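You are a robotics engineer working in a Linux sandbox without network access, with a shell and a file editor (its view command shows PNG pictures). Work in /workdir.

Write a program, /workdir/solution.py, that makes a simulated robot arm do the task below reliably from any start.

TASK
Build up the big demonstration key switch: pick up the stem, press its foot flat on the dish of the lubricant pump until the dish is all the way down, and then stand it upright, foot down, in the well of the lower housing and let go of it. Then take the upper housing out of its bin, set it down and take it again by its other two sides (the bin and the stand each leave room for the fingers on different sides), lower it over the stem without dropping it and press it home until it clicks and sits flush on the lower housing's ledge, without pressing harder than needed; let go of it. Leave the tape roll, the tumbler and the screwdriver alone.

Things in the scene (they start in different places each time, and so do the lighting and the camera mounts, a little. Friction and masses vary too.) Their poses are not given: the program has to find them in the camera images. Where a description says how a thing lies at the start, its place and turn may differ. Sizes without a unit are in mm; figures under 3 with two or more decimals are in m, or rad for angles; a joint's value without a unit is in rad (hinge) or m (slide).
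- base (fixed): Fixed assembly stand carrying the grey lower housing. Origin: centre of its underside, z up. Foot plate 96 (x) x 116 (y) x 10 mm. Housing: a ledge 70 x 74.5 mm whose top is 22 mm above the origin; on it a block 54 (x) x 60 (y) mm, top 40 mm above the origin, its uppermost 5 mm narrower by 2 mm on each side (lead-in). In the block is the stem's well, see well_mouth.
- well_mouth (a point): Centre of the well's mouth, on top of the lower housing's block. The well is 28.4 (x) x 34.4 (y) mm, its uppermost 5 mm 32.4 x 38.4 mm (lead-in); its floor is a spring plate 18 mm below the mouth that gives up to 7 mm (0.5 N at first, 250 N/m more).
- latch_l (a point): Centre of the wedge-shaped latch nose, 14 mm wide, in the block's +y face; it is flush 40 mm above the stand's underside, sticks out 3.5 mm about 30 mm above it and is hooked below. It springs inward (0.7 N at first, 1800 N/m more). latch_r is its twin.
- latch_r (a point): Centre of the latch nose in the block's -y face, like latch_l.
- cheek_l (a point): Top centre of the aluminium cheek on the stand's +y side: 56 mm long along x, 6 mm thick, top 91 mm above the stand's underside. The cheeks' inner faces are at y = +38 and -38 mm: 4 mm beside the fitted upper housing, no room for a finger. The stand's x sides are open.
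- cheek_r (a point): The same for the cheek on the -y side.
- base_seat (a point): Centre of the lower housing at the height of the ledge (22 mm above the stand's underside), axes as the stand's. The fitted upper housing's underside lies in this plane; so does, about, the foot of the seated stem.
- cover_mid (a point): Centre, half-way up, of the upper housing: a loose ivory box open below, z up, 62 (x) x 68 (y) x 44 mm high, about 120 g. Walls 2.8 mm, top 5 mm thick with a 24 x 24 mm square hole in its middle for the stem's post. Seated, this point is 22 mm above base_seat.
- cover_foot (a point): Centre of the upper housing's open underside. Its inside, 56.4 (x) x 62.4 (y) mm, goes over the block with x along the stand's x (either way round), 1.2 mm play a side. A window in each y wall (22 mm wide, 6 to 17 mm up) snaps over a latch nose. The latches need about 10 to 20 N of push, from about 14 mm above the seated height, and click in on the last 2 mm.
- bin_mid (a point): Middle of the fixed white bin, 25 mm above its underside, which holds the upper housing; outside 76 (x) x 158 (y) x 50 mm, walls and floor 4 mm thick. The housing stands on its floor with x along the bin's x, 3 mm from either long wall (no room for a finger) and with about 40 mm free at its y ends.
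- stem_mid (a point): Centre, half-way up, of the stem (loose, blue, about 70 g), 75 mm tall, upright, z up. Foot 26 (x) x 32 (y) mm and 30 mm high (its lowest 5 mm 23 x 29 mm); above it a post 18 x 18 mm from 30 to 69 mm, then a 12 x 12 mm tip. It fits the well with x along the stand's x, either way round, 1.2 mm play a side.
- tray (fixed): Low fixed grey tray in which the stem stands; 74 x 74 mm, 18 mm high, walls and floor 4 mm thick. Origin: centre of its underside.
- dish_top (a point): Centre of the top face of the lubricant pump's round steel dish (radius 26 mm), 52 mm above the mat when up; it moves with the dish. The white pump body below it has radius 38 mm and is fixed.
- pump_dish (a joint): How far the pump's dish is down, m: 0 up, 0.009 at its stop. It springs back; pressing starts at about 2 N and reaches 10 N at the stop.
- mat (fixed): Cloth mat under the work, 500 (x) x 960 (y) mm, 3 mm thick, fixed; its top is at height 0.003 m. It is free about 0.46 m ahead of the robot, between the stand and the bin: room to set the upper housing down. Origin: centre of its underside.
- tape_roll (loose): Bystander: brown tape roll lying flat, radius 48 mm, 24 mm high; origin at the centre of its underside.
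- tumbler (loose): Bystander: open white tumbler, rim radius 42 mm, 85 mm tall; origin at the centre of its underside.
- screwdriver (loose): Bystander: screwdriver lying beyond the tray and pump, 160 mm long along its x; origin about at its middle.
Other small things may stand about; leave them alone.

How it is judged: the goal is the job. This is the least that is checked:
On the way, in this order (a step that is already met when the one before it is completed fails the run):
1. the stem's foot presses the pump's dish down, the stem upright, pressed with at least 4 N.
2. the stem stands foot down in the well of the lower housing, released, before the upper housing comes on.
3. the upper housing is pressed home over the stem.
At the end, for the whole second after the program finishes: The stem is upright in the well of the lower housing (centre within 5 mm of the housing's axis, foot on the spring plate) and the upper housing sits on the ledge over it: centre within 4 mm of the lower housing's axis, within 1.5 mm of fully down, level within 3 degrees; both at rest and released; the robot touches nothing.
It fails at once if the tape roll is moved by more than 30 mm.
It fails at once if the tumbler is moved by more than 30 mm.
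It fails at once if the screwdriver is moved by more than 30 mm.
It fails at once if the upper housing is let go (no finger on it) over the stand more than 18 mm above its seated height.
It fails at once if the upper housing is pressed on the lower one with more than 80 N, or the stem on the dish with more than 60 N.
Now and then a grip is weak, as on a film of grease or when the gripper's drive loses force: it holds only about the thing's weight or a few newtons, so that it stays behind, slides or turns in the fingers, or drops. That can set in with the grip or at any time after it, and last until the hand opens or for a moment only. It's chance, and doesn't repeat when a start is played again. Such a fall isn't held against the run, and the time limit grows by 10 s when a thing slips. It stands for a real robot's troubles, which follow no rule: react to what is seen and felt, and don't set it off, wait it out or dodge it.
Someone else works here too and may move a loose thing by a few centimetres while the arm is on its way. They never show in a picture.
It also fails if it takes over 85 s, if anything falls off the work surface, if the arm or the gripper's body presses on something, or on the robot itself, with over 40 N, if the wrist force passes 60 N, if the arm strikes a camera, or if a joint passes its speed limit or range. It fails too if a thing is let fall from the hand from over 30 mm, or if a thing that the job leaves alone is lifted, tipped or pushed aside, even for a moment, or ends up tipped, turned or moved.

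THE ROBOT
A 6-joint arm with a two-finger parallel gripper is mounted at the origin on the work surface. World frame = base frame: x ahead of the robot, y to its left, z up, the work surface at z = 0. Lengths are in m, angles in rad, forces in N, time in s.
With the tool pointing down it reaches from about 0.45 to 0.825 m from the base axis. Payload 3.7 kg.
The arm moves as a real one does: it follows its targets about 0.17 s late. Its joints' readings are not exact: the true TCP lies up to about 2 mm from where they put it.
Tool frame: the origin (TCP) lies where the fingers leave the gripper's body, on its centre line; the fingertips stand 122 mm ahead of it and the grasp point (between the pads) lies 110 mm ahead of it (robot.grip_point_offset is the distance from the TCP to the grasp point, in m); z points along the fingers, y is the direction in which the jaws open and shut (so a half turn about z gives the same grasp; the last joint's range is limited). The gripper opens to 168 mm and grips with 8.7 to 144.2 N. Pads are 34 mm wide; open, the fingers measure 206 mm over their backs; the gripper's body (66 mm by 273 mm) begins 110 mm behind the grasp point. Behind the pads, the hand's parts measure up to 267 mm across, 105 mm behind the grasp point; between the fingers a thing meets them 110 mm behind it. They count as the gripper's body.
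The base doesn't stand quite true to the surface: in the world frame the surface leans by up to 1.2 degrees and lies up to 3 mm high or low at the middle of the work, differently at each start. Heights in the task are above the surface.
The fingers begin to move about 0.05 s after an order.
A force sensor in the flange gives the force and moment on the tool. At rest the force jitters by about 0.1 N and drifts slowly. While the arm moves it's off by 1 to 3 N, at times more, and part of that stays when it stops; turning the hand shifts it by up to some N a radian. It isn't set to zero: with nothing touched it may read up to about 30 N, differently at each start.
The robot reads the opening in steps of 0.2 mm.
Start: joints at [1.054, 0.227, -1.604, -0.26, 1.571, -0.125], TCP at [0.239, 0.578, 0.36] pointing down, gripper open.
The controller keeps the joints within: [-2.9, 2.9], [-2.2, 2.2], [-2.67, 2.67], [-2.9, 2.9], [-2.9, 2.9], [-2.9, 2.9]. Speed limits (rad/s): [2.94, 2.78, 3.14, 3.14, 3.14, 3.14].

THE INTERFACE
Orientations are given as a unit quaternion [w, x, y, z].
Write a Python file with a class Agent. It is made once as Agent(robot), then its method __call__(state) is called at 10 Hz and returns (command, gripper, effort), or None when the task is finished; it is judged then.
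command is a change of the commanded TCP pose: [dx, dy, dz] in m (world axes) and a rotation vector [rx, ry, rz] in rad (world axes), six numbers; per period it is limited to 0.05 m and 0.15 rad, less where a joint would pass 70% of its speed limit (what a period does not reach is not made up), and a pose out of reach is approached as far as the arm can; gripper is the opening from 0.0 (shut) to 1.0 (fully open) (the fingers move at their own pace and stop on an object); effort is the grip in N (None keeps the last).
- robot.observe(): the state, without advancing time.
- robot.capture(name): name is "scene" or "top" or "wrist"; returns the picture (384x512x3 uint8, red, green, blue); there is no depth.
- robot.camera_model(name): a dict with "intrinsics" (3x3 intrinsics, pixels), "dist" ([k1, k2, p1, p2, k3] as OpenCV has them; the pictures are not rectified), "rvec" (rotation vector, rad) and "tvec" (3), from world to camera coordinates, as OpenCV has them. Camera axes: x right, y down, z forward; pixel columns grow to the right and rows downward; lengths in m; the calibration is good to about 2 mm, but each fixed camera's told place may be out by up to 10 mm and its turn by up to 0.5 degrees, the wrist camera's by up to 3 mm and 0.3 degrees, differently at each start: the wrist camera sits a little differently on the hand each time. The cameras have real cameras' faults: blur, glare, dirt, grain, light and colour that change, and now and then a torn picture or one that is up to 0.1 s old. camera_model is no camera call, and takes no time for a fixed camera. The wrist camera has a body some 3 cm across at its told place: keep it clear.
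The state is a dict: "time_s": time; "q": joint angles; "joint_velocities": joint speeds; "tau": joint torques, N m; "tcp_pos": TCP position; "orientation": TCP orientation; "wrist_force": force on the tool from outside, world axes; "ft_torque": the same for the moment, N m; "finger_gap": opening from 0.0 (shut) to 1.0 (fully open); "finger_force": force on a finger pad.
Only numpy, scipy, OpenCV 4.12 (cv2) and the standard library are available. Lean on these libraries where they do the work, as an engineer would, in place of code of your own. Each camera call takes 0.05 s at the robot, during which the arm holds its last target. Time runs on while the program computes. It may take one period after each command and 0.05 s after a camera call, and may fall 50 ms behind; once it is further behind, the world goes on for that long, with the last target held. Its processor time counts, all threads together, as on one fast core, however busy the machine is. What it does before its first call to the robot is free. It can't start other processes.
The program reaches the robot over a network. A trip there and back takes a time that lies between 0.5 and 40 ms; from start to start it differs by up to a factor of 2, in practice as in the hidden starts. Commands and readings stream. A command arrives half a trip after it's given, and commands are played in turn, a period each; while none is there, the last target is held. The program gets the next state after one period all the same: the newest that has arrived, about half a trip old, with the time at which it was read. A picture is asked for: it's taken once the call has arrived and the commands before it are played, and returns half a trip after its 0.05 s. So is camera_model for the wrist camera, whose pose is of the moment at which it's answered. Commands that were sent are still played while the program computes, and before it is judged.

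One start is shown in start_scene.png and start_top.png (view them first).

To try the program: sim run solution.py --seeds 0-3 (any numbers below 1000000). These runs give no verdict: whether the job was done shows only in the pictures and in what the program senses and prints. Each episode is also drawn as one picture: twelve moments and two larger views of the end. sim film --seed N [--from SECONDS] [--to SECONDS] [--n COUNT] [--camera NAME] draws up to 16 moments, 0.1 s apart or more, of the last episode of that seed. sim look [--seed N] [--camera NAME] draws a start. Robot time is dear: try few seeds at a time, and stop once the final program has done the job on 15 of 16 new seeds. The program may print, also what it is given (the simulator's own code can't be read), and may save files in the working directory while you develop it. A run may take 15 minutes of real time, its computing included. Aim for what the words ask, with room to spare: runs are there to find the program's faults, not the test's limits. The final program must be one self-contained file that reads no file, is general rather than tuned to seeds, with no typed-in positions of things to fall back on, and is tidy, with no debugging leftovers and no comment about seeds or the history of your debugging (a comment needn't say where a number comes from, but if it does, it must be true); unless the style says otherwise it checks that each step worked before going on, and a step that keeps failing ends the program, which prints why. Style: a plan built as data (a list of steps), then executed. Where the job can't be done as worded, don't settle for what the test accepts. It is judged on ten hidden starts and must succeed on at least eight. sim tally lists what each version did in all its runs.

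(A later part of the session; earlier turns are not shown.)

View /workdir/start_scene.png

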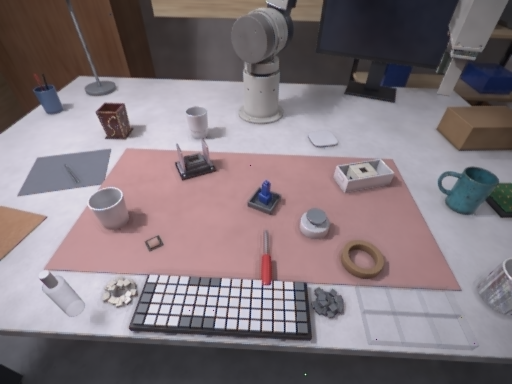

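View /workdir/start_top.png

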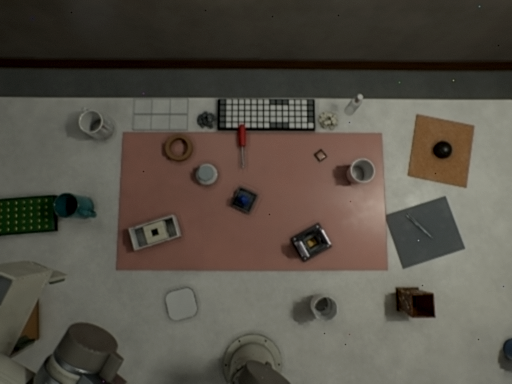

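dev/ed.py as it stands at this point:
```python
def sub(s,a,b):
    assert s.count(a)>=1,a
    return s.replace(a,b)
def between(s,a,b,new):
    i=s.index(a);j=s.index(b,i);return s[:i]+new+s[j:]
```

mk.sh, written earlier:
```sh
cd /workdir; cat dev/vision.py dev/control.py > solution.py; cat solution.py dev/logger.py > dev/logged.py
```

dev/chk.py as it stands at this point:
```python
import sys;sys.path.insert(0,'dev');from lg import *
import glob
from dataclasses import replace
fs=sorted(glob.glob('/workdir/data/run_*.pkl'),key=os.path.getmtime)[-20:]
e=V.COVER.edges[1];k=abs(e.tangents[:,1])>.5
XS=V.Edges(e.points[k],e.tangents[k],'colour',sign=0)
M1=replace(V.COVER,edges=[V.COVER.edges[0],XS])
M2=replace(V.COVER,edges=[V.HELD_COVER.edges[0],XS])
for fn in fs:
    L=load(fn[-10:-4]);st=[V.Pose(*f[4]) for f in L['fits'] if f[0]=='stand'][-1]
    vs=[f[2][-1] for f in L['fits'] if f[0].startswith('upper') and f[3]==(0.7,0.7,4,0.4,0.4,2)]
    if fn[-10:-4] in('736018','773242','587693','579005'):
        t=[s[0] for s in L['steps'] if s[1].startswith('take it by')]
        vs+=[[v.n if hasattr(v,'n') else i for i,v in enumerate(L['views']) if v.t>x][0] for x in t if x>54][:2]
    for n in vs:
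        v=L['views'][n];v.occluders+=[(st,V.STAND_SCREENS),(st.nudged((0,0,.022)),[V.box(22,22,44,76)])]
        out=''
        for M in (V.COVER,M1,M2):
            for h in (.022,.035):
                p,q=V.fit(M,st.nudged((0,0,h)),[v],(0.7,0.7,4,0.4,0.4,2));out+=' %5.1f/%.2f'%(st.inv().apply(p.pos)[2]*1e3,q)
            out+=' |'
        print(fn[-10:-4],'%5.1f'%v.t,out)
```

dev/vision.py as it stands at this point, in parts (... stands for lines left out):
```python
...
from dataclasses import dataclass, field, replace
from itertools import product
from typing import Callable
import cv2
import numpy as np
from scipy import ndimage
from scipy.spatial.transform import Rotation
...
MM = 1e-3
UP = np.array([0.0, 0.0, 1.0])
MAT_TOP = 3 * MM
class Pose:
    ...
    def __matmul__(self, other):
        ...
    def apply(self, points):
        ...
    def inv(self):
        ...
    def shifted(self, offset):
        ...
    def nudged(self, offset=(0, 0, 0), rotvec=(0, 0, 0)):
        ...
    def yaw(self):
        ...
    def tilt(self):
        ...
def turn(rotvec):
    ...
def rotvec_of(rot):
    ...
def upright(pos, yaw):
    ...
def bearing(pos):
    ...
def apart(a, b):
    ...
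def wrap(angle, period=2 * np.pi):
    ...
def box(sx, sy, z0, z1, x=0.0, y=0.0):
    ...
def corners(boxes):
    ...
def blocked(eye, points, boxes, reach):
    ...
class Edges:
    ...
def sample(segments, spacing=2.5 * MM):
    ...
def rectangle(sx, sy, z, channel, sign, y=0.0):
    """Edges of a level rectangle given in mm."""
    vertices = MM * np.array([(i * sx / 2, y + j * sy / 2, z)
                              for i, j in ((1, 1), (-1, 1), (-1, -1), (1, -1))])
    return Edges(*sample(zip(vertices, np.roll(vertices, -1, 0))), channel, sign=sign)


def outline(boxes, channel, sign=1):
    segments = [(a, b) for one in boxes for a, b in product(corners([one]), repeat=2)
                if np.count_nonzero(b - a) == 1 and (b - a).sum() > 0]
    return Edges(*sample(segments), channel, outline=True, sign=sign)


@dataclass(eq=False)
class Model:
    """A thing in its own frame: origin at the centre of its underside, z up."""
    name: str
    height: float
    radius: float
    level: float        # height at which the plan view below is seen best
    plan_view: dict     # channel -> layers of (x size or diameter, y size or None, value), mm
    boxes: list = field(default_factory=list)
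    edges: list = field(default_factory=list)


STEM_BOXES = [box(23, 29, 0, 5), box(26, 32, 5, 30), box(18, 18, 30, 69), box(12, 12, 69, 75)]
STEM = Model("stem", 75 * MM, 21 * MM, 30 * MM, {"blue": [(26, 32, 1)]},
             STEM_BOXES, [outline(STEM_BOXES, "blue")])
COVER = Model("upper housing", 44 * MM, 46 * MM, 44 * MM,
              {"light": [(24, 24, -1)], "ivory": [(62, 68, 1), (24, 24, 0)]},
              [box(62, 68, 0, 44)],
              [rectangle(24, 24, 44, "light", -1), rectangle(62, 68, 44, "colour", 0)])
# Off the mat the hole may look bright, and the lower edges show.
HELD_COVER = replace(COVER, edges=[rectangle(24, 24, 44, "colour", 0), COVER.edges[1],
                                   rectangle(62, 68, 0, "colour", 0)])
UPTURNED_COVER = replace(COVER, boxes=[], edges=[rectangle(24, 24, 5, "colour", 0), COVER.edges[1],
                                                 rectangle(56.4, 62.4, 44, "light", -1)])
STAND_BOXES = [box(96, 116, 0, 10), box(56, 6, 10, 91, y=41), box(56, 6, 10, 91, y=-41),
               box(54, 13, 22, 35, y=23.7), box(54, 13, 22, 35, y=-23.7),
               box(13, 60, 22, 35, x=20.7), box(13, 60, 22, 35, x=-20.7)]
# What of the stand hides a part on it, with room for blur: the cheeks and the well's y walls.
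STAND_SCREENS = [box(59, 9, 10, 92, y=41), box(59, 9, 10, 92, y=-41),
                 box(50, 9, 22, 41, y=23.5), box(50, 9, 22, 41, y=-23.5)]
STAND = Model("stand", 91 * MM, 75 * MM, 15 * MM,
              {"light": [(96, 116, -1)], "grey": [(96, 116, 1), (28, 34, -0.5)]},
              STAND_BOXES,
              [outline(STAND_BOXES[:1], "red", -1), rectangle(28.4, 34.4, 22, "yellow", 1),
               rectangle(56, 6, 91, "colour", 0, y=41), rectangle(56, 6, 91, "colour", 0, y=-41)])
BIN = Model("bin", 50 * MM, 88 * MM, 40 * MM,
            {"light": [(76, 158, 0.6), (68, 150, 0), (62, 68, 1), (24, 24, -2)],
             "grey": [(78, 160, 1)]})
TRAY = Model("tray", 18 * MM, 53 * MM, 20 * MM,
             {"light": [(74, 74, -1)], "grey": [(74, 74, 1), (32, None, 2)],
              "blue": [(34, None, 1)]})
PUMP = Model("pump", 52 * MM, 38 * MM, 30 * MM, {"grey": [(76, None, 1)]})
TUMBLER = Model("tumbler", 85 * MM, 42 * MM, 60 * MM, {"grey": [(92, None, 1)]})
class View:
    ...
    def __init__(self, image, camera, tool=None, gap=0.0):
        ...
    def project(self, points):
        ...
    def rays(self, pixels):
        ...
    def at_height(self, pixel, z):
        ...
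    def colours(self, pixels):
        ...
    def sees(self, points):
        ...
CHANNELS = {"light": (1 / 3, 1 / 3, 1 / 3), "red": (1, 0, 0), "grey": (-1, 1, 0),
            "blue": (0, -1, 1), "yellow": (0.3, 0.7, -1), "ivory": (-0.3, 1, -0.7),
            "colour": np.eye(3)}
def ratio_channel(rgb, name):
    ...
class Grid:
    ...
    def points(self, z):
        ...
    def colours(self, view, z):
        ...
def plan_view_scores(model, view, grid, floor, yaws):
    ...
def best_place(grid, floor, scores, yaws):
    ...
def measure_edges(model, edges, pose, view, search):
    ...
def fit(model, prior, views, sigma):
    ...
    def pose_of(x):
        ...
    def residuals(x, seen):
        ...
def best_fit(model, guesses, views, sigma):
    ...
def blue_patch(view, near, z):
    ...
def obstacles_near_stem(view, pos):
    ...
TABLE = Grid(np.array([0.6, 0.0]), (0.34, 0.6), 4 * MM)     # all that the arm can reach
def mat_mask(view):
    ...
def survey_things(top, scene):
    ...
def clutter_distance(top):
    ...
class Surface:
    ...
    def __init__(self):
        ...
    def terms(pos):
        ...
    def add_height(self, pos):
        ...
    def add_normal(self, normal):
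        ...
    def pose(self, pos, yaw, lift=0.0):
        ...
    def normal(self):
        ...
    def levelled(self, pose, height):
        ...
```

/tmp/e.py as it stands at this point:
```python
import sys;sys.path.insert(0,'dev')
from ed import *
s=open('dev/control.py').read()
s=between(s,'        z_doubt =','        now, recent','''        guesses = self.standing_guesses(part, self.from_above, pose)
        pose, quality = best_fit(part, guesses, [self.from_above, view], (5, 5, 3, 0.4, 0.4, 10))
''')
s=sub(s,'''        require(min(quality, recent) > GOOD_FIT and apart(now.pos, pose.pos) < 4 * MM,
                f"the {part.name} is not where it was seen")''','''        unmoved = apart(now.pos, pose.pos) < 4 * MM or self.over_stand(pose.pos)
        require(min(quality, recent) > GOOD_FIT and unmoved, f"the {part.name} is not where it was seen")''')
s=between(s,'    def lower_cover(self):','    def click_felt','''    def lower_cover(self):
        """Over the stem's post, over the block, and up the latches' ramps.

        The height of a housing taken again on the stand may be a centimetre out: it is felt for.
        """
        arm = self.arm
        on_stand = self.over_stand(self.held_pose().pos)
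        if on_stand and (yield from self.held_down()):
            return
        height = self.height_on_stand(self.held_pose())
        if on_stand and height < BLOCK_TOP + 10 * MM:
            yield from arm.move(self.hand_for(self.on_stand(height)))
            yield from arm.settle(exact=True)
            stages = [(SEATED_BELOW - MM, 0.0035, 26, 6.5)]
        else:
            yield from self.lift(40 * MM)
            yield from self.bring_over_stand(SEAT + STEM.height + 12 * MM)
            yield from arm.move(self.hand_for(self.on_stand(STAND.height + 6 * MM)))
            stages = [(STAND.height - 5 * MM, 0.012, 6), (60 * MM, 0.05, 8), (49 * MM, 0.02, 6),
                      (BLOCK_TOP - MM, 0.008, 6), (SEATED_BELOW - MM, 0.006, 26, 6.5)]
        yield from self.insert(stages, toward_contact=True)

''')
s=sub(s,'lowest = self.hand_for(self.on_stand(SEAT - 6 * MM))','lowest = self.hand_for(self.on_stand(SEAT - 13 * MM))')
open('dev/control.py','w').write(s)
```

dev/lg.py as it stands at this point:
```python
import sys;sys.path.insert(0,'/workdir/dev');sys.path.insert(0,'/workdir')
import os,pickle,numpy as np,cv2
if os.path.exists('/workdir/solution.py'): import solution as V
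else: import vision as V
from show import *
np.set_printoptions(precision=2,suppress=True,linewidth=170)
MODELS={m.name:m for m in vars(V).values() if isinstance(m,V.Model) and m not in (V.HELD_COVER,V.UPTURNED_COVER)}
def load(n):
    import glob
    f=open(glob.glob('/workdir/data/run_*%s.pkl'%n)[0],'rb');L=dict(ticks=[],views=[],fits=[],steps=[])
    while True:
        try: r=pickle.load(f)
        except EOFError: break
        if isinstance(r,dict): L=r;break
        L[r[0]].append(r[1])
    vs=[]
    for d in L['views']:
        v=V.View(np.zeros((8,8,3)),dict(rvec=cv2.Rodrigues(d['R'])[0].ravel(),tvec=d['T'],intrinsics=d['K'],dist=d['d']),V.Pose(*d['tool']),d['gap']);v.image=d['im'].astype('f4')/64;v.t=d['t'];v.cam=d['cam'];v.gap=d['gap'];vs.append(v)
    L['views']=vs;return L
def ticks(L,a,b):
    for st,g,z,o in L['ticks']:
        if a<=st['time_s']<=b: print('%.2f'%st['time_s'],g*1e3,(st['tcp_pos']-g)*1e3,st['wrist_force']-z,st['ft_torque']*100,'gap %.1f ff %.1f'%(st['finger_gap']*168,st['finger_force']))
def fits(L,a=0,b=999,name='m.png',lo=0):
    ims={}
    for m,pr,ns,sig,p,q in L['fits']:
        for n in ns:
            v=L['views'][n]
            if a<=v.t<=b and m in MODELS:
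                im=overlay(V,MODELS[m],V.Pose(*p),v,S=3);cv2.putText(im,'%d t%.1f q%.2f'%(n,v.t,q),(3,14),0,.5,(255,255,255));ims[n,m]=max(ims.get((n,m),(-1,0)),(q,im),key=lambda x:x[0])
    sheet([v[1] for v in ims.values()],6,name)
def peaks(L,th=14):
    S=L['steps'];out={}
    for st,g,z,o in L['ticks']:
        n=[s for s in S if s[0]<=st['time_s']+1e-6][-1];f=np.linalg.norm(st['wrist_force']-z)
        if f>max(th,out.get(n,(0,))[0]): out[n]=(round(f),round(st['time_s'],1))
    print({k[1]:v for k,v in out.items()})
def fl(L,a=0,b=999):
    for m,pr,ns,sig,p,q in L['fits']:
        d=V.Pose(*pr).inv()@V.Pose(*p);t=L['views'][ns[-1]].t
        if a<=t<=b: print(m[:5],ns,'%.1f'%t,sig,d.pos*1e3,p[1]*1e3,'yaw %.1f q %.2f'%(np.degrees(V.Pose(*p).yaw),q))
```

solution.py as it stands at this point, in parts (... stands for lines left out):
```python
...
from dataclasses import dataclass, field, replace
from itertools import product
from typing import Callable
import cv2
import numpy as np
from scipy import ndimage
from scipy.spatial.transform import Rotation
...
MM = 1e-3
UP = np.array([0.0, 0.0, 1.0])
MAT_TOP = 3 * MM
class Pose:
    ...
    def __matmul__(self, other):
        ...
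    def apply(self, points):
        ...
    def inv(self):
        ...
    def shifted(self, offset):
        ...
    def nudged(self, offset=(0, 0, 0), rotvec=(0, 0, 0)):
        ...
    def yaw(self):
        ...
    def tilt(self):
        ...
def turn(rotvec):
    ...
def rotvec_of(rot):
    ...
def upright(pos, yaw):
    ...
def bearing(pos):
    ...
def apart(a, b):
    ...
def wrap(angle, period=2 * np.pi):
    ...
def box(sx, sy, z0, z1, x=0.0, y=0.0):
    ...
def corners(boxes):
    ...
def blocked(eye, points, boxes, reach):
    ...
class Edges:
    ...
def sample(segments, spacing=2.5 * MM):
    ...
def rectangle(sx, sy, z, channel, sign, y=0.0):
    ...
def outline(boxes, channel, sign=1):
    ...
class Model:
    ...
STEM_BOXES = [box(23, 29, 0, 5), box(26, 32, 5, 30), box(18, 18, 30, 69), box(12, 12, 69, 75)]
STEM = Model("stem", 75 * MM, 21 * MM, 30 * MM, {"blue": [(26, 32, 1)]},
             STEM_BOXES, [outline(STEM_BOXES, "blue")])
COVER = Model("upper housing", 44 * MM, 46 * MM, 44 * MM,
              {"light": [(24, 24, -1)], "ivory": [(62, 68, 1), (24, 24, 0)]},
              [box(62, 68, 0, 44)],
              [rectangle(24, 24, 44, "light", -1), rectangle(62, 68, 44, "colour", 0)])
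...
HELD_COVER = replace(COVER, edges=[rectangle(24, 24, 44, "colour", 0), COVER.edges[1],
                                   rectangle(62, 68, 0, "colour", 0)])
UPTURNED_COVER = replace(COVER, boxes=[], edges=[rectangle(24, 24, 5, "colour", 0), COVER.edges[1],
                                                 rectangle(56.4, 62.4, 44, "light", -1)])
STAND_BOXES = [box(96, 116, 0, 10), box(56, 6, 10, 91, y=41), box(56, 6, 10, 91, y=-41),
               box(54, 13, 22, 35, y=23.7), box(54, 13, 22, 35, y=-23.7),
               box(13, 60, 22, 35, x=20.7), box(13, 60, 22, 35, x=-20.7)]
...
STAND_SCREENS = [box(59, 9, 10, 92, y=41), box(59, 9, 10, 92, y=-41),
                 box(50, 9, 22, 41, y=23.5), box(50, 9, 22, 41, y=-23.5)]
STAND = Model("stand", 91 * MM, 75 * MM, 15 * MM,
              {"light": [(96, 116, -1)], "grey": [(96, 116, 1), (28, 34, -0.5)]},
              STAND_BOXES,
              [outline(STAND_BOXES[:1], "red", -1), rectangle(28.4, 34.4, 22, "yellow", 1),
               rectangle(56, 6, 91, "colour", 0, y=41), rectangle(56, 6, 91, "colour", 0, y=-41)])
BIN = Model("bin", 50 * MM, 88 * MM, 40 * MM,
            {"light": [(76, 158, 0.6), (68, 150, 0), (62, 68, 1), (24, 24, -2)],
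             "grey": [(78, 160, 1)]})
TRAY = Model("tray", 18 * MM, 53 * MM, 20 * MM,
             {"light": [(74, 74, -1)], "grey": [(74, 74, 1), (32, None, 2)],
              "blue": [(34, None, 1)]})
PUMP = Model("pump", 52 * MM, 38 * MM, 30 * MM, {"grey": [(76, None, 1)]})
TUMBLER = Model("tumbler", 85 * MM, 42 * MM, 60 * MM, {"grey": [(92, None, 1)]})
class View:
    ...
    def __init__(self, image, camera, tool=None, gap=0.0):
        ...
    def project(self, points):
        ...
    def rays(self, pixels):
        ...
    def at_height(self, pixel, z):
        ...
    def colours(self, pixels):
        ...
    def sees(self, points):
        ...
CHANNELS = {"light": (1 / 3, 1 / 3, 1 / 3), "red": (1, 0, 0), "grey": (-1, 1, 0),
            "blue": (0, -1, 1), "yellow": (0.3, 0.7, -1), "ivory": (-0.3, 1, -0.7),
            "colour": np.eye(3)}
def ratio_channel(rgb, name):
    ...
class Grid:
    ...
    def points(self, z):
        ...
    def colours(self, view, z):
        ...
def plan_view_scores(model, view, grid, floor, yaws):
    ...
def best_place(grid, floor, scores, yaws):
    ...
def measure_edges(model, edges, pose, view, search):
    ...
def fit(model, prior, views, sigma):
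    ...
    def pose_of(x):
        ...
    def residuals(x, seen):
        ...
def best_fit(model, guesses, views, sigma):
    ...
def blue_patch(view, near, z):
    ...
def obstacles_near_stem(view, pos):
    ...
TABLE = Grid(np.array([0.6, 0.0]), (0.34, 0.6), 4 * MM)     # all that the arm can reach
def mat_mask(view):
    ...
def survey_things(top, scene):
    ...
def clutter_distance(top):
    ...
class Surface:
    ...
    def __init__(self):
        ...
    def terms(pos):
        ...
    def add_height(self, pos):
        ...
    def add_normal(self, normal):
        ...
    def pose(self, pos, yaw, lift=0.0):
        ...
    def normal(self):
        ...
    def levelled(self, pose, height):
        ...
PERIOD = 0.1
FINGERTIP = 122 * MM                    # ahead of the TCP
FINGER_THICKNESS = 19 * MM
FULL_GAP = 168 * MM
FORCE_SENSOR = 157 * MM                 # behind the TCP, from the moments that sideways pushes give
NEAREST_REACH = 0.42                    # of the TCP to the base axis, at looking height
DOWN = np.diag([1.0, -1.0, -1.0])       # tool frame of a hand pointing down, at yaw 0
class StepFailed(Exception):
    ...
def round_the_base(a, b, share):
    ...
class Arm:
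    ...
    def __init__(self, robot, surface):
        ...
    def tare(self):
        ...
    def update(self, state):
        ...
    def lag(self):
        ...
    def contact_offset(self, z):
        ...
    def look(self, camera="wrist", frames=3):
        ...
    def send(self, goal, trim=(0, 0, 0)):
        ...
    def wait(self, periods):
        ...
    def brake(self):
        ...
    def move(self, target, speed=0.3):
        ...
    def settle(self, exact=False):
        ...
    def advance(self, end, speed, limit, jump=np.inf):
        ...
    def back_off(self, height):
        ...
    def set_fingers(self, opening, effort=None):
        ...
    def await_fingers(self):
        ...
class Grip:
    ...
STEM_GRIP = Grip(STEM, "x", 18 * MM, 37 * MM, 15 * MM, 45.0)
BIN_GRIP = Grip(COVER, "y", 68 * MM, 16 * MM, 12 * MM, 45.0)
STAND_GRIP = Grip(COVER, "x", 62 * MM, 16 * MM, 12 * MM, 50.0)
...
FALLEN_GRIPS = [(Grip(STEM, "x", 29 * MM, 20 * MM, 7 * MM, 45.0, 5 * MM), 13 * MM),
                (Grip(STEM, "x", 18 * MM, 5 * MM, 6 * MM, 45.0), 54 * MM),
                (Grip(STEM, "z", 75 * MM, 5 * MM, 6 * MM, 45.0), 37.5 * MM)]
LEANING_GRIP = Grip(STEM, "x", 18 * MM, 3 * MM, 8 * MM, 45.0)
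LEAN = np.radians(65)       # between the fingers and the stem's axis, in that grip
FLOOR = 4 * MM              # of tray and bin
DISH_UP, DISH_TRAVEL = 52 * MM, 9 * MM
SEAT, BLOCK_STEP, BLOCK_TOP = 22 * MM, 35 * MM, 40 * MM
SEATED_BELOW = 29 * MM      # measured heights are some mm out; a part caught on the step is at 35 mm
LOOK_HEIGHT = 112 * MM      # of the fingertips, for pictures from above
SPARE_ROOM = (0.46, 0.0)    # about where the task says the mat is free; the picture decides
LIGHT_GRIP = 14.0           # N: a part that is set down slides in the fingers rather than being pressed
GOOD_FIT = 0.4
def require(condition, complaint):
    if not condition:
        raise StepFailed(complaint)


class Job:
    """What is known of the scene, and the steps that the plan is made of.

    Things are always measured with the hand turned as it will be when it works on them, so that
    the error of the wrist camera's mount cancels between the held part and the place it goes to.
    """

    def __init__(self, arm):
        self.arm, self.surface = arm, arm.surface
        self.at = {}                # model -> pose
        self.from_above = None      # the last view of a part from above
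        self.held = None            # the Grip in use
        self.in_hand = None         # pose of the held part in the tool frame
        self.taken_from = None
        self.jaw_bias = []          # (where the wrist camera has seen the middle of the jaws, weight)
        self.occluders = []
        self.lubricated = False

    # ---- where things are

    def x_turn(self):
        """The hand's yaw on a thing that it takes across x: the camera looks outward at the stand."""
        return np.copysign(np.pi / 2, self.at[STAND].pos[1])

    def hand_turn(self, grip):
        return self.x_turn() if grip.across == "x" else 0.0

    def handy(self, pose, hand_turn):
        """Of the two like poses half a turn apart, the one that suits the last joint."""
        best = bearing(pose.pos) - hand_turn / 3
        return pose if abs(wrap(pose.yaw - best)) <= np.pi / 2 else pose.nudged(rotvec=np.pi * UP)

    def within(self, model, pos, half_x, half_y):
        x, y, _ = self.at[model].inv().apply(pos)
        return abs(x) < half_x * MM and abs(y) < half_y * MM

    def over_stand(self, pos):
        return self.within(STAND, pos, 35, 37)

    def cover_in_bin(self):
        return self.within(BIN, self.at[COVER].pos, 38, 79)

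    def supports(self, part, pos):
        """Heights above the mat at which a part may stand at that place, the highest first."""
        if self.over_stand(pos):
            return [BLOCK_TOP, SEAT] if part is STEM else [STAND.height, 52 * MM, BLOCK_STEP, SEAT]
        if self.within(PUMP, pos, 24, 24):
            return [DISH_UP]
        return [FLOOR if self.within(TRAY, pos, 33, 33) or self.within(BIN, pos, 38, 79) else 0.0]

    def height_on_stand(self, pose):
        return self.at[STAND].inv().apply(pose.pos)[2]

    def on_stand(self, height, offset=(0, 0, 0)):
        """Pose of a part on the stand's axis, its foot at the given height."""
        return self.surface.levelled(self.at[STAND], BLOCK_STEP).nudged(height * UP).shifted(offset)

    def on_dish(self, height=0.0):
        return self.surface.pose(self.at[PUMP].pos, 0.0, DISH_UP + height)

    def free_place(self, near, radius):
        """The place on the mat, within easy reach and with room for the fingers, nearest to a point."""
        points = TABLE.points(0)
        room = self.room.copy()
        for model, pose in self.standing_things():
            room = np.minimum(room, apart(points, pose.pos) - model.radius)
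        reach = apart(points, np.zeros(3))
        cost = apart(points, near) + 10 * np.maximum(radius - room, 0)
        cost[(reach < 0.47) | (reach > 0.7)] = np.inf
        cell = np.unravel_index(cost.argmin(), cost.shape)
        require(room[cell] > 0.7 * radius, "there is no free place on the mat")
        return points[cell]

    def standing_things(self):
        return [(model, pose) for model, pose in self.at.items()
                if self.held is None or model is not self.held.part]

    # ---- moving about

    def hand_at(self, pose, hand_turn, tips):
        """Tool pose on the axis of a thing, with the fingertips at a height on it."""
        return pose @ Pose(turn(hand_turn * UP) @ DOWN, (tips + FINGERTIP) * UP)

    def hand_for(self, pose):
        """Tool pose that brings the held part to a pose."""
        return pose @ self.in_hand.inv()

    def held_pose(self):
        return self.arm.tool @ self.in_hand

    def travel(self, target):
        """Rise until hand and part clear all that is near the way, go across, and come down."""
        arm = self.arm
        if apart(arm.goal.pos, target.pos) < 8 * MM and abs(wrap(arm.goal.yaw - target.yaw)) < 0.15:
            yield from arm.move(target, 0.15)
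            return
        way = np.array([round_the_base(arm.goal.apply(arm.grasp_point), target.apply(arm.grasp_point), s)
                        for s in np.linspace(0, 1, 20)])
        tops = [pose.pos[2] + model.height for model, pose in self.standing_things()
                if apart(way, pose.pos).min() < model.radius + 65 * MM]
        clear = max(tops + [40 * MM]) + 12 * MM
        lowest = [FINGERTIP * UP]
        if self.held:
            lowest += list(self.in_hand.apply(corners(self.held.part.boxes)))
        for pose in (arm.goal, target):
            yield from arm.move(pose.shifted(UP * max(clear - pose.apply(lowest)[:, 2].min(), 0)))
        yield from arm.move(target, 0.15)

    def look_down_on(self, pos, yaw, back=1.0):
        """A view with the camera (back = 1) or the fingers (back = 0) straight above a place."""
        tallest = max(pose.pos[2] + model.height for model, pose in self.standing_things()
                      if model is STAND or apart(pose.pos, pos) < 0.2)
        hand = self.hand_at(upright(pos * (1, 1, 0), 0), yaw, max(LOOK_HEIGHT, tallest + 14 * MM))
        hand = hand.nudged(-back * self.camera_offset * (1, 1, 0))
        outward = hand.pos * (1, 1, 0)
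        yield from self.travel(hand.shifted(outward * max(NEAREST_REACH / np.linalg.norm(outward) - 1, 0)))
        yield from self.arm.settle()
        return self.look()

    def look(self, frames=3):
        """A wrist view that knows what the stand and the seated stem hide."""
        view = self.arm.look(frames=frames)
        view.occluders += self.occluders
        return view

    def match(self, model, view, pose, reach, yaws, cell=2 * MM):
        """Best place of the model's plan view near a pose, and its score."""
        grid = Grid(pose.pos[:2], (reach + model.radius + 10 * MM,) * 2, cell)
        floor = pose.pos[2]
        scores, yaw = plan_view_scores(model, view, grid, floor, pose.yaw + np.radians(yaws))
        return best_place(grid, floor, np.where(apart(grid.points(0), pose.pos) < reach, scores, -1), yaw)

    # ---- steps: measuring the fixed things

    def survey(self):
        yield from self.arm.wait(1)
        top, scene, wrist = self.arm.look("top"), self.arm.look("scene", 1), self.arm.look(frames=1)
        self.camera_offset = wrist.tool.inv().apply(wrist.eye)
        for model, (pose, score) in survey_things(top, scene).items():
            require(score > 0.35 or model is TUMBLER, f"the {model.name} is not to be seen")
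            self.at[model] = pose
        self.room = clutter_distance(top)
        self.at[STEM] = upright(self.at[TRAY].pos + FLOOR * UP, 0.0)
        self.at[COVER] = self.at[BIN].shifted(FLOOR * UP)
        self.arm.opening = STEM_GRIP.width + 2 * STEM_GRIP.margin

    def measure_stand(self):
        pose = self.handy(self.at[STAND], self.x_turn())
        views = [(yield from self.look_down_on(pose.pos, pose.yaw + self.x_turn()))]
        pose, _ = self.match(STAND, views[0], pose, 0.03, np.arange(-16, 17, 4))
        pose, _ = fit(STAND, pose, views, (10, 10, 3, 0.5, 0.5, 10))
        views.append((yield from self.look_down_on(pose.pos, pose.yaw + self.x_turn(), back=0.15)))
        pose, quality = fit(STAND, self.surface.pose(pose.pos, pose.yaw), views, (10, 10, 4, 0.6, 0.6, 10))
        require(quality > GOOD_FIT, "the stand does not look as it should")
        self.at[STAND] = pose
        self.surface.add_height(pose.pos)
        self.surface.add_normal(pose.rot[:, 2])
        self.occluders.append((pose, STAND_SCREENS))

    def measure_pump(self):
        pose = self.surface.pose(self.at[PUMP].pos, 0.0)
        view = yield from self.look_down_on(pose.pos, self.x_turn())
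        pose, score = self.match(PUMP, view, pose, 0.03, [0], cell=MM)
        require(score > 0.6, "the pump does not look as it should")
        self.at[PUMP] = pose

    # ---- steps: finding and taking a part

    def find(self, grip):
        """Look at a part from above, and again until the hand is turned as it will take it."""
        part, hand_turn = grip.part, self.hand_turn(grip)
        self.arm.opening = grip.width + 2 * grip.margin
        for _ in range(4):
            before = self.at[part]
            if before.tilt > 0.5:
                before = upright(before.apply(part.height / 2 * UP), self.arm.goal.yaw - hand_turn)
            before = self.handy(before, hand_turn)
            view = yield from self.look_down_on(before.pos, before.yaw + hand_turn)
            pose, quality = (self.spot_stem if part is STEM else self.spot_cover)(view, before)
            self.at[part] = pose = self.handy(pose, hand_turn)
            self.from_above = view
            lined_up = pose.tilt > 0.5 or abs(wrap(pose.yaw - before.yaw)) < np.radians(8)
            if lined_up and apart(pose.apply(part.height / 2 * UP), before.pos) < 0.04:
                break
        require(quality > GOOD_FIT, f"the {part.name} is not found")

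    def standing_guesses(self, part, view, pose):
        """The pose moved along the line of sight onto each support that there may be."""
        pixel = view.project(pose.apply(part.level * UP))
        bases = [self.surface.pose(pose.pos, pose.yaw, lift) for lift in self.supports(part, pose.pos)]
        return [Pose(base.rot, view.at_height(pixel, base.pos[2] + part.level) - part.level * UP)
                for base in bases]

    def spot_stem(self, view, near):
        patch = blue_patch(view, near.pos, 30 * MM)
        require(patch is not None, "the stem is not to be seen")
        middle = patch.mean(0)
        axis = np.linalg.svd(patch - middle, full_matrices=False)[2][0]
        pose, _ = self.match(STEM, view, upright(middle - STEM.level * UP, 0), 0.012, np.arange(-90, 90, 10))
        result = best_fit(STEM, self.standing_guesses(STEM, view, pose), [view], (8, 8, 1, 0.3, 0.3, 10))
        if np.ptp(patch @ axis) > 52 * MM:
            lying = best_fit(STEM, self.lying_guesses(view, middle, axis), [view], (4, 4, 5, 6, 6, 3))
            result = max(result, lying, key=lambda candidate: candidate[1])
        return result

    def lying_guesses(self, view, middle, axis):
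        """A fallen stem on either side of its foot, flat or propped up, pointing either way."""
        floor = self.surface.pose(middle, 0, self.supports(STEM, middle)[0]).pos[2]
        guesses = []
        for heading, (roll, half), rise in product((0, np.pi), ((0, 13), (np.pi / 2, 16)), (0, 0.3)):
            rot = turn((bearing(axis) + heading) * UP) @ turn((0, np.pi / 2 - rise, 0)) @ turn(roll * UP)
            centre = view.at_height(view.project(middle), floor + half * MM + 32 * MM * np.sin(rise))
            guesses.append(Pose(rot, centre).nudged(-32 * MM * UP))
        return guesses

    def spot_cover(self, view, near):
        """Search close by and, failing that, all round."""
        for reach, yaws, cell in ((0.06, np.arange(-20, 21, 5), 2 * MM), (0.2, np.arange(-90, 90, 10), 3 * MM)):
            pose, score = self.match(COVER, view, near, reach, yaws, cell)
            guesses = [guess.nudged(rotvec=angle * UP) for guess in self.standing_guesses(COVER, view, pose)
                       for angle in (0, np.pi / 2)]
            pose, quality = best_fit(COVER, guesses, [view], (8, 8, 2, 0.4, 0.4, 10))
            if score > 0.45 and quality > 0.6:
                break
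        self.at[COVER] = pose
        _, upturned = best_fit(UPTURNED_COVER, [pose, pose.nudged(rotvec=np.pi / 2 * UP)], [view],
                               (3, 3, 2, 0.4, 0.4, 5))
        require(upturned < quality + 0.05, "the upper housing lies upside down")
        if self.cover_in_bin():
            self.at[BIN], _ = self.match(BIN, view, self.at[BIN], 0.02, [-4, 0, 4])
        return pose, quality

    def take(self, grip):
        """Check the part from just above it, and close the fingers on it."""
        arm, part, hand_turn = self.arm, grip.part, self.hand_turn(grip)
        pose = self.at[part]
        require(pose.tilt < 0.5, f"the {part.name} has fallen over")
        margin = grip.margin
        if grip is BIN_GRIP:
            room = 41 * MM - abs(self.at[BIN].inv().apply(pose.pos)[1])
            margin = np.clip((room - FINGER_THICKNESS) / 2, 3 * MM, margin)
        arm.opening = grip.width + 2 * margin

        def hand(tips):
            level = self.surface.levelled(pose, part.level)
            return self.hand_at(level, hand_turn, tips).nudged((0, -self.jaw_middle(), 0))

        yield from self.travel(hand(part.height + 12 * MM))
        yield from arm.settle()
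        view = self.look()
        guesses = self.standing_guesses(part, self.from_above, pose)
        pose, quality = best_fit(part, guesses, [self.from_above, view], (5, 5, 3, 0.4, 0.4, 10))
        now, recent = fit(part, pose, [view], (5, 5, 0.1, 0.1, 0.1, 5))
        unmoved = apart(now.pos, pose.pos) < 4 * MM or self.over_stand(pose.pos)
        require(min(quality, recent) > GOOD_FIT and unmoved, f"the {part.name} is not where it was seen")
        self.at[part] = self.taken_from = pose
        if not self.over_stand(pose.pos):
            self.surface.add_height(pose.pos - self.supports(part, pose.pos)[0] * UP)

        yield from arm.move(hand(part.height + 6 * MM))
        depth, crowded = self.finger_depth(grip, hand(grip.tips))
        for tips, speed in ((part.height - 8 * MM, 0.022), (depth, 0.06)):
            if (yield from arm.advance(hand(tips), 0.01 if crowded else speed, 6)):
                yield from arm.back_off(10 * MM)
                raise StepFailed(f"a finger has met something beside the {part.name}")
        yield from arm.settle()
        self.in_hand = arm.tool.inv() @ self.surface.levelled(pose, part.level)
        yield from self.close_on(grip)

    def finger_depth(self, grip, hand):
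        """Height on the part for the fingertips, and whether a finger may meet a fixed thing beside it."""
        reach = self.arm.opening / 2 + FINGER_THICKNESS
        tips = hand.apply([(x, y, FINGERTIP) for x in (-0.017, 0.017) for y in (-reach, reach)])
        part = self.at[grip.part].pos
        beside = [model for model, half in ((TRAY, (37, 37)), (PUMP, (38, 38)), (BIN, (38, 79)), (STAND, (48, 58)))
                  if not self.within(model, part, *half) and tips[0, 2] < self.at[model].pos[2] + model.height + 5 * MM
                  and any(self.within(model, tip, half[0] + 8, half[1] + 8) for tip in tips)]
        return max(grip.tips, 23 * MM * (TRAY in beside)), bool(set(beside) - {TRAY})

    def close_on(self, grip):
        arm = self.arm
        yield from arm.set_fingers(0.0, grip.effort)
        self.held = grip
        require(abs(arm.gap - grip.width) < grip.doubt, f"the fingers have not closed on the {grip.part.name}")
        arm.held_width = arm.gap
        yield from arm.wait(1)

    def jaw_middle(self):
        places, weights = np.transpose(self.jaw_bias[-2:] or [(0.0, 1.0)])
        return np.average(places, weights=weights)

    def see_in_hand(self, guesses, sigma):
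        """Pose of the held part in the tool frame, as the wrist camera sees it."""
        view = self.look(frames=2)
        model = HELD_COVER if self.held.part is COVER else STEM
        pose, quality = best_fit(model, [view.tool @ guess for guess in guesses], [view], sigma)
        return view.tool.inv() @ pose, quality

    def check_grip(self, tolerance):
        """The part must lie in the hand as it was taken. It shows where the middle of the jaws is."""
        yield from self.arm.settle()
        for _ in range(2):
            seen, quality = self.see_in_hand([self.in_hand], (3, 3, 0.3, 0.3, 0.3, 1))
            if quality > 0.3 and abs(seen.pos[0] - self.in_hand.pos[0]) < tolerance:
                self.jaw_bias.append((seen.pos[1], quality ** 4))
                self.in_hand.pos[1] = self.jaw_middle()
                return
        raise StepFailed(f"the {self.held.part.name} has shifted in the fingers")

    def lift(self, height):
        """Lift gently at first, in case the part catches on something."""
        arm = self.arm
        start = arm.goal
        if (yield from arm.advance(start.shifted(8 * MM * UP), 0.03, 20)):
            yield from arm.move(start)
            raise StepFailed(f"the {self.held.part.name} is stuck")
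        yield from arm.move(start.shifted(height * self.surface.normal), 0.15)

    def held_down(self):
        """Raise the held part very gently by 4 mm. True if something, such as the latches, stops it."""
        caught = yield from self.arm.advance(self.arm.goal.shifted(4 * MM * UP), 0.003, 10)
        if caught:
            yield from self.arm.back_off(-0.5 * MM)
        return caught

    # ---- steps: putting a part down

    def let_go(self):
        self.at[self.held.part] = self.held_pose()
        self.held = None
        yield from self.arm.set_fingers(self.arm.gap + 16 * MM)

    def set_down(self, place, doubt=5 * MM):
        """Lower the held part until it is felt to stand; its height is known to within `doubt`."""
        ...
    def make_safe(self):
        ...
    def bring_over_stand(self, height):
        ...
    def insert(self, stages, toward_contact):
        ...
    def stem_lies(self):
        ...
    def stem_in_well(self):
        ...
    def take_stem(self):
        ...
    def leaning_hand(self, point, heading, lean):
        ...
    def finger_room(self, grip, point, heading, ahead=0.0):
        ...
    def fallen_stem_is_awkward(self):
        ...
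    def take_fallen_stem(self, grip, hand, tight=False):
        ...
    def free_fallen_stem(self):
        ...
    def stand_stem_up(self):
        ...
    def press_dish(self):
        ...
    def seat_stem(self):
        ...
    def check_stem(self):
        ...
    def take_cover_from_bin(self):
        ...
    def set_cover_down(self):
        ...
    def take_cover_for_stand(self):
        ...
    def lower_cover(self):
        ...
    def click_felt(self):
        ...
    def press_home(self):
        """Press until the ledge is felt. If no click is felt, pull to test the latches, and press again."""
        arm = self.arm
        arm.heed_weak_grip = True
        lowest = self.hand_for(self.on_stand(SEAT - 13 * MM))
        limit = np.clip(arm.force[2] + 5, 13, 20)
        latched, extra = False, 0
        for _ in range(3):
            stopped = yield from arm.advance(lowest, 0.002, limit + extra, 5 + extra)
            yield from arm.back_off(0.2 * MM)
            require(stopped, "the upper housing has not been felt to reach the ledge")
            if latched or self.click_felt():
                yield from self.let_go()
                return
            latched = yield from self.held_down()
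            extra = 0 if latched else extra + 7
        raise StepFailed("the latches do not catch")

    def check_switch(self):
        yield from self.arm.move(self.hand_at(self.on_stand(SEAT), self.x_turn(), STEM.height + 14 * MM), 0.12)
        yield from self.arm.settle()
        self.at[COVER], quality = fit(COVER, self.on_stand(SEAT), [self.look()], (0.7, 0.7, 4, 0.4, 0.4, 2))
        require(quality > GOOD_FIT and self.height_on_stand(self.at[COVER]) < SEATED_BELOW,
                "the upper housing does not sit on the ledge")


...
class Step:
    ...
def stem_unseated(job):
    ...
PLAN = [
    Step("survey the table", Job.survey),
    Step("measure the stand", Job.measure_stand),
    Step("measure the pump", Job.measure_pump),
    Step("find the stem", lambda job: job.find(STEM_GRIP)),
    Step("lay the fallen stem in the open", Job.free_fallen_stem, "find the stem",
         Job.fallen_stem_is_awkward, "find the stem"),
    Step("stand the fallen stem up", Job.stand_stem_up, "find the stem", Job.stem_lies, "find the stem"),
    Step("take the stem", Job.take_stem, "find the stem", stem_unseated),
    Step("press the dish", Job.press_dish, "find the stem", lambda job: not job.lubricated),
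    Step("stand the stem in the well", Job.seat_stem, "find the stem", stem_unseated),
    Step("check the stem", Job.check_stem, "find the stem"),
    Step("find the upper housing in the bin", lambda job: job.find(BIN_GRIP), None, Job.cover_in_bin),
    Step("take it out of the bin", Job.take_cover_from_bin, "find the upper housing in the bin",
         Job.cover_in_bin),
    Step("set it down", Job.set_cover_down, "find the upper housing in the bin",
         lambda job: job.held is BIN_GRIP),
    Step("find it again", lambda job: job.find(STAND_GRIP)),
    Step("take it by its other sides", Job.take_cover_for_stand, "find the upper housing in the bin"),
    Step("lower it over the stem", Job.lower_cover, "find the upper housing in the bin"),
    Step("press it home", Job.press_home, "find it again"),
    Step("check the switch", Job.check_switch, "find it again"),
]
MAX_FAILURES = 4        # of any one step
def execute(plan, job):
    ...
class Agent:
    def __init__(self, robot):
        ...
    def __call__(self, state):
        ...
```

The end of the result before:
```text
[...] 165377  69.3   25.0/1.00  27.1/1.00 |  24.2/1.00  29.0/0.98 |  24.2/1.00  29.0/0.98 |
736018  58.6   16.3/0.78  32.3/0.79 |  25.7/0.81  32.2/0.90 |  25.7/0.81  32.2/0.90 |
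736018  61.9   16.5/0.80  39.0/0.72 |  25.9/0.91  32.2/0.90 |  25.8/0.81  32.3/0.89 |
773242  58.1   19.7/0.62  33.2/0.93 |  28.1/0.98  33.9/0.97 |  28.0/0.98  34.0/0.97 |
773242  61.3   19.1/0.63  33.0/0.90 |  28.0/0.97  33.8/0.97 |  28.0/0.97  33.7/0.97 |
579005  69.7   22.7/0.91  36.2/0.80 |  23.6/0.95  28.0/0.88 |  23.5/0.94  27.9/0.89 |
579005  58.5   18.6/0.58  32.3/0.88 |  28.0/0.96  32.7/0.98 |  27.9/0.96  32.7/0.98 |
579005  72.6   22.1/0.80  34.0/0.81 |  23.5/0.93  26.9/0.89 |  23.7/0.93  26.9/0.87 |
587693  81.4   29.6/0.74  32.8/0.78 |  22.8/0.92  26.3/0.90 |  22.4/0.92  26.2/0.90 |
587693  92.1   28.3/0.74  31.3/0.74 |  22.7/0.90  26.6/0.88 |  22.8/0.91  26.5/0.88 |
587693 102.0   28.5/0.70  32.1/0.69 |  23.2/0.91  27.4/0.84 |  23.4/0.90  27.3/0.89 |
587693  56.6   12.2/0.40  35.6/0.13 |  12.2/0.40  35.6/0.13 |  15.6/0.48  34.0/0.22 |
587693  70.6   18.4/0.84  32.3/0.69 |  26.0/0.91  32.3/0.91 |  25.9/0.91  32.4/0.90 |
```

```bash
cd /workdir && sed -i 's/for M in (V.COVER,M1,M2):/for M,sg in ((M1,8),(M1,15),(M2,15)):/; s/for h in (.022,.035)/for h in (.022,.028)/; s/\[v\],(0.7,0.7,4,0.4,0.4,2))/[v],(0.7,0.7,sg,0.4,0.4,2))/; s/for n in vs:/for n in sorted(set(vs)):/' dev/chk.py && python3 dev/chk.py
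```

```text
664603  56.3   25.0/0.91  25.4/0.90 |  25.1/0.91  25.2/0.90 |  25.1/0.90  25.3/0.90 |
632751  57.2   24.7/1.00  25.2/1.00 |  24.9/1.00  25.0/1.00 |  24.9/1.00  25.0/1.00 |
607042  60.8   22.5/0.98  22.9/0.97 |  22.5/0.98  22.7/0.98 |  22.5/0.98  22.6/0.98 |
548293  66.6   24.2/0.94  24.7/0.92 |  24.4/0.93  24.5/0.94 |  23.8/0.93  24.0/0.93 |
063635  64.0   23.9/0.98  24.4/0.98 |  24.0/0.98  24.1/0.98 |  24.1/0.98  24.2/0.98 |
002916  59.6   21.8/1.00  22.4/1.00 |  21.8/1.00  22.0/1.00 |  21.8/1.00  21.9/1.00 |
526431  79.1   21.0/0.97  21.5/0.97 |  21.0/0.97  21.1/0.97 |  21.0/0.97  21.2/0.97 |
019359  77.5   24.6/0.97  25.1/0.96 |  24.8/0.96  25.0/0.96 |  24.7/0.96  24.9/0.96 |
019359  84.9   24.4/0.96  24.8/0.96 |  24.6/0.96  24.7/0.96 |  24.6/0.96  24.7/0.96 |
641029  57.5   24.4/0.94  25.0/0.93 |  24.6/0.94  24.8/0.94 |  24.6/0.94  24.8/0.94 |
752233  59.9   22.3/0.90  22.9/0.91 |  22.3/0.91  22.5/0.91 |  22.3/0.91  22.4/0.91 |
611817  61.6   24.4/0.98  25.0/0.98 |  24.6/0.98  24.8/0.98 |  24.7/0.98  24.8/0.98 |
606121  61.1   22.0/0.93  22.5/0.93 |  22.0/0.93  22.1/0.93 |  22.1/0.93  22.1/0.93 |
101418  57.6   23.6/0.93  24.2/0.93 |  23.5/0.93  24.0/0.93 |  23.8/0.93  23.7/0.93 |
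963771  60.0   23.6/0.92  24.2/0.91 |  23.7/0.91  23.9/0.92 |  23.6/0.92  23.8/0.92 |
165377  69.3   26.2/1.00  26.7/0.99 |  26.5/0.99  26.6/0.99 |  26.5/0.99  26.6/0.99 |
736018  58.6   28.0/0.89  29.1/0.89 |  28.9/0.88  29.2/0.88 |  28.8/0.88  29.2/0.88 |
736018  61.9   28.3/0.89  29.3/0.90 |  29.2/0.90  29.5/0.90 |  29.1/0.88  29.4/0.89 |
773242  58.1   32.5/0.98  33.1/0.98 |  33.5/0.98  33.5/0.97 |  33.5/0.97  33.6/0.97 |
773242  61.3   32.4/0.98  32.7/0.98 |  33.2/0.97  33.2/0.97 |  33.2/0.97  33.4/0.97 |
579005  58.5   31.4/0.98  31.8/0.98 |  31.8/0.98  31.9/0.98 |  31.9/0.98  32.0/0.98 |
579005  69.7   24.0/0.94  24.6/0.94 |  24.2/0.94  24.4/0.94 |  24.1/0.94  24.3/0.94 |
579005  72.6   23.8/0.93  24.3/0.92 |  24.0/0.93  24.1/0.93 |  24.1/0.93  24.2/0.93 |
587693  56.6    9.8/0.38  29.6/0.12 |   8.8/0.45  45.5/0.16 |  13.5/0.40  26.1/0.27 |
587693  70.6   28.6/0.90  29.8/0.91 |  29.6/0.91  31.3/0.91 |  29.6/0.91  30.0/0.89 |
587693  81.4   22.9/0.91  23.3/0.91 |  23.0/0.91  23.1/0.91 |  22.7/0.92  22.6/0.91 |
587693  92.1   22.9/0.91  23.5/0.90 |  23.0/0.90  23.1/0.91 |  23.0/0.90  23.2/0.90 |
587693 102.0   23.7/0.90  24.3/0.90 |  23.8/0.90  24.0/0.90 |  23.9/0.90  24.2/0.90 |
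```

```bash
cd /workdir && cat > /tmp/e.py <<'E'
import sys;sys.path.insert(0,'dev')
from ed import *
s=open('dev/vision.py').read()
s=sub(s,'''UPTURNED_COVER =''','''# On the stand its y sides run too close to the cheeks to be told from them.
FITTED_COVER = replace(COVER, edges=[COVER.edges[0], x_sides(COVER.edges[1])])
UPTURNED_COVER =''')
s=sub(s,'''def outline(boxes''','''def x_sides(edges):
    keep = edges.tangents[:, 1] != 0
    return replace(edges, points=edges.points[keep], tangents=edges.tangents[keep])


def outline(boxes''')
open('dev/vision.py','w').write(s)
s=open('dev/control.py').read()
s=sub(s,'''        pose, quality = best_fit(part, guesses, [self.from_above, view], (5, 5, 3, 0.4, 0.4, 10))
        now, recent = fit(part, pose''','''        model = FITTED_COVER if part is COVER and self.over_stand(pose.pos) else part
        pose, quality = best_fit(model, guesses, [self.from_above, view], (5, 5, 3, 0.4, 0.4, 10))
        now, recent = fit(model, pose''')
s=sub(s,'''        unmoved = apart(now.pos, pose.pos) < 4 * MM or self.over_stand(pose.pos)
        require(min(quality, recent) > GOOD_FIT and unmoved, f"the {part.name} is not where it was seen")''','''        require(min(quality, recent) > GOOD_FIT and apart(now.pos, pose.pos) < 4 * MM,
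                f"the {part.name} is not where it was seen")''')
s=sub(s,'fit(COVER, self.on_stand(SEAT), [self.look()], (0.7, 0.7, 4, 0.4, 0.4, 2))','fit(FITTED_COVER, self.on_stand(SEAT), [self.look()], (0.7, 0.7, 15, 0.4, 0.4, 2))')
s=between(s,'    def held_down(self):','    # ---- steps: putting','''    def held_down(self):
        """Raise the held part very gently by 4 mm. True if something, such as the latches, stops it."""
        arm = self.arm
        yield from arm.wait(3)
        self.caught = yield from arm.advance(arm.goal.shifted(4 * MM * UP), 0.002, 10)
        if self.caught:
            yield from arm.back_off(-0.5 * MM)
            yield from arm.wait(2)
        return self.caught

''')
s=sub(s,'''        self.lubricated = False
''','''        self.caught = False         # whether the held part has been found to be held down
        self.lubricated = False
''')
s=sub(s,'''        self.held = grip
''','''        self.held, self.caught = grip, False
''')
s=sub(s,'''        latched, extra = False, 0
''','''        extra = 0
''')
s=sub(s,'''if latched or self.click_felt''','''if self.caught or self.click_felt''')
s=sub(s,'''            latched = yield from self.held_down()
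            extra = 0 if latched else extra + 7
''','''            extra = 0 if (yield from self.held_down()) else extra + 7
''')
s=sub(s,'may be a centimetre out','may be far out')
open('dev/control.py','w').write(s)
E
python3 /tmp/e.py; sed -i 's/(V.HELD_COVER,V.UPTURNED_COVER)/(V.HELD_COVER,V.UPTURNED_COVER,V.FITTED_COVER)/' dev/lg.py
sh dev/mk.sh; cat dev/logged.py dev/inj2.py > dev/repress.py; sim run dev/repress.py --seeds 37 | grep -v drawn | sed 's/forces smoothed.*limit)//; s/survey th.*lower it /.../';  sim run dev/logged.py --seeds 40-43 | grep -v drawn | sed 's/forces smoothed.*limit)//; s/survey th.*lower it /.../'
```

```text
seed 37: ran (89.74 s, 1.23 s of it while the program computed)
  peaks (: {'wrist_N': 18.78, 'joint_speed': 0.49}
  printed:
    LOG /workdir/data/run_16201783070.pkl
      released at 21.8 [0.1 0.2]
    39.3 s, set it down: the grip has gone weak
    56.1 s, lower it over the stem: INJECTED in the latches
      released at 33.7 [-0.  0.]
      held down False 65.0
      held down False 68.7
      blocked t=68.7 [-17.  32.   0.] [-6.  3. 16.]
      released at 16.5 [0.2 0.5]
    ... 62.7 | press it  70.5 | check the 76.7
    bias [-0.5 -0.4 -0.6 -0.7] final z 21.2
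    78.0 s, check the switch: INJECTED final
      held down True 85.4
      released at 23.2 [ 1.2 -0.5]
    ... 83.2 | press it  85.4 | check the 87.2
    bias [-0.5 -0.4 -0.6 -0.7] final z 22.8
    88.4 s: the switch is assembled
1 run
seed 40: ran (81.13 s, 0.97 s of it while the program computed)
  peaks (: {'wrist_N': 18.62, 'joint_speed': 0.48}
  printed:
    LOG /workdir/data/run_16291146252.pkl
      stem found 16 mm off at 11.2 
      released at 22.2 [-0.1 -0. ]
      upper housing found 14 mm off at 32.8 [-2. -0.  2.]
    36.6 s, take it out of the bin: the grip has gone weak
    43.6 s, set it down: the grip has gone weak
      released at 20.5 [-0.1  0.5]
    ... 65.2 | press it  73.8 | check the 78.4
    bias [-2.6 -1.9 -2.1 -2.4] final z 23.4
    79.8 s: the switch is assembled
seed 41: ran (57.91 s, 0.74 s of it while the program computed)
  peaks (: {'wrist_N': 20.48, 'joint_speed': 0.5}
  printed:
    LOG /workdir/data/run_16291212587.pkl
      released at 22.1 [-0.1  0.4]
      released at 22.3 [ 0.  -0.4]
    ... 43.4 | press it  51.6 | check the 55.4
    bias [ 0.3  0.6 -0.1  0.1] final z 24.6
    56.6 s: the switch is assembled
seed 42: ran (58.53 s, 0.75 s of it while the program computed)
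  peaks (: {'wrist_N': 19.04, 'joint_speed': 0.5}
  printed:
    LOG /workdir/data/run_16291163552.pkl
      released at 21.8 [ 0.1 -0.3]
      released at 22.9 [-0.2 -0.2]
    ... 44.4 | press it  52.7 | check the 56.0
    bias [-1.1 -0.7 -1.1 -1. ] final z 25.6
    57.2 s: the switch is assembled
seed 43: ran (63.53 s, 0.74 s of it while the program computed)
  peaks (: {'wrist_N': 19.94, 'joint_speed': 0.54}
  printed:
    LOG /workdir/data/run_16291011047.pkl
      released at 21.9 [ 0.  -0.2]
      released at 23.0 [ 0.8 -0.3]
    ... 48.8 | press it  57.3 | check the 60.9
    bias [ 0.1  0.4 -0.  -0.2] final z 25.3
    62.2 s: the switch is assembled
4 run
```

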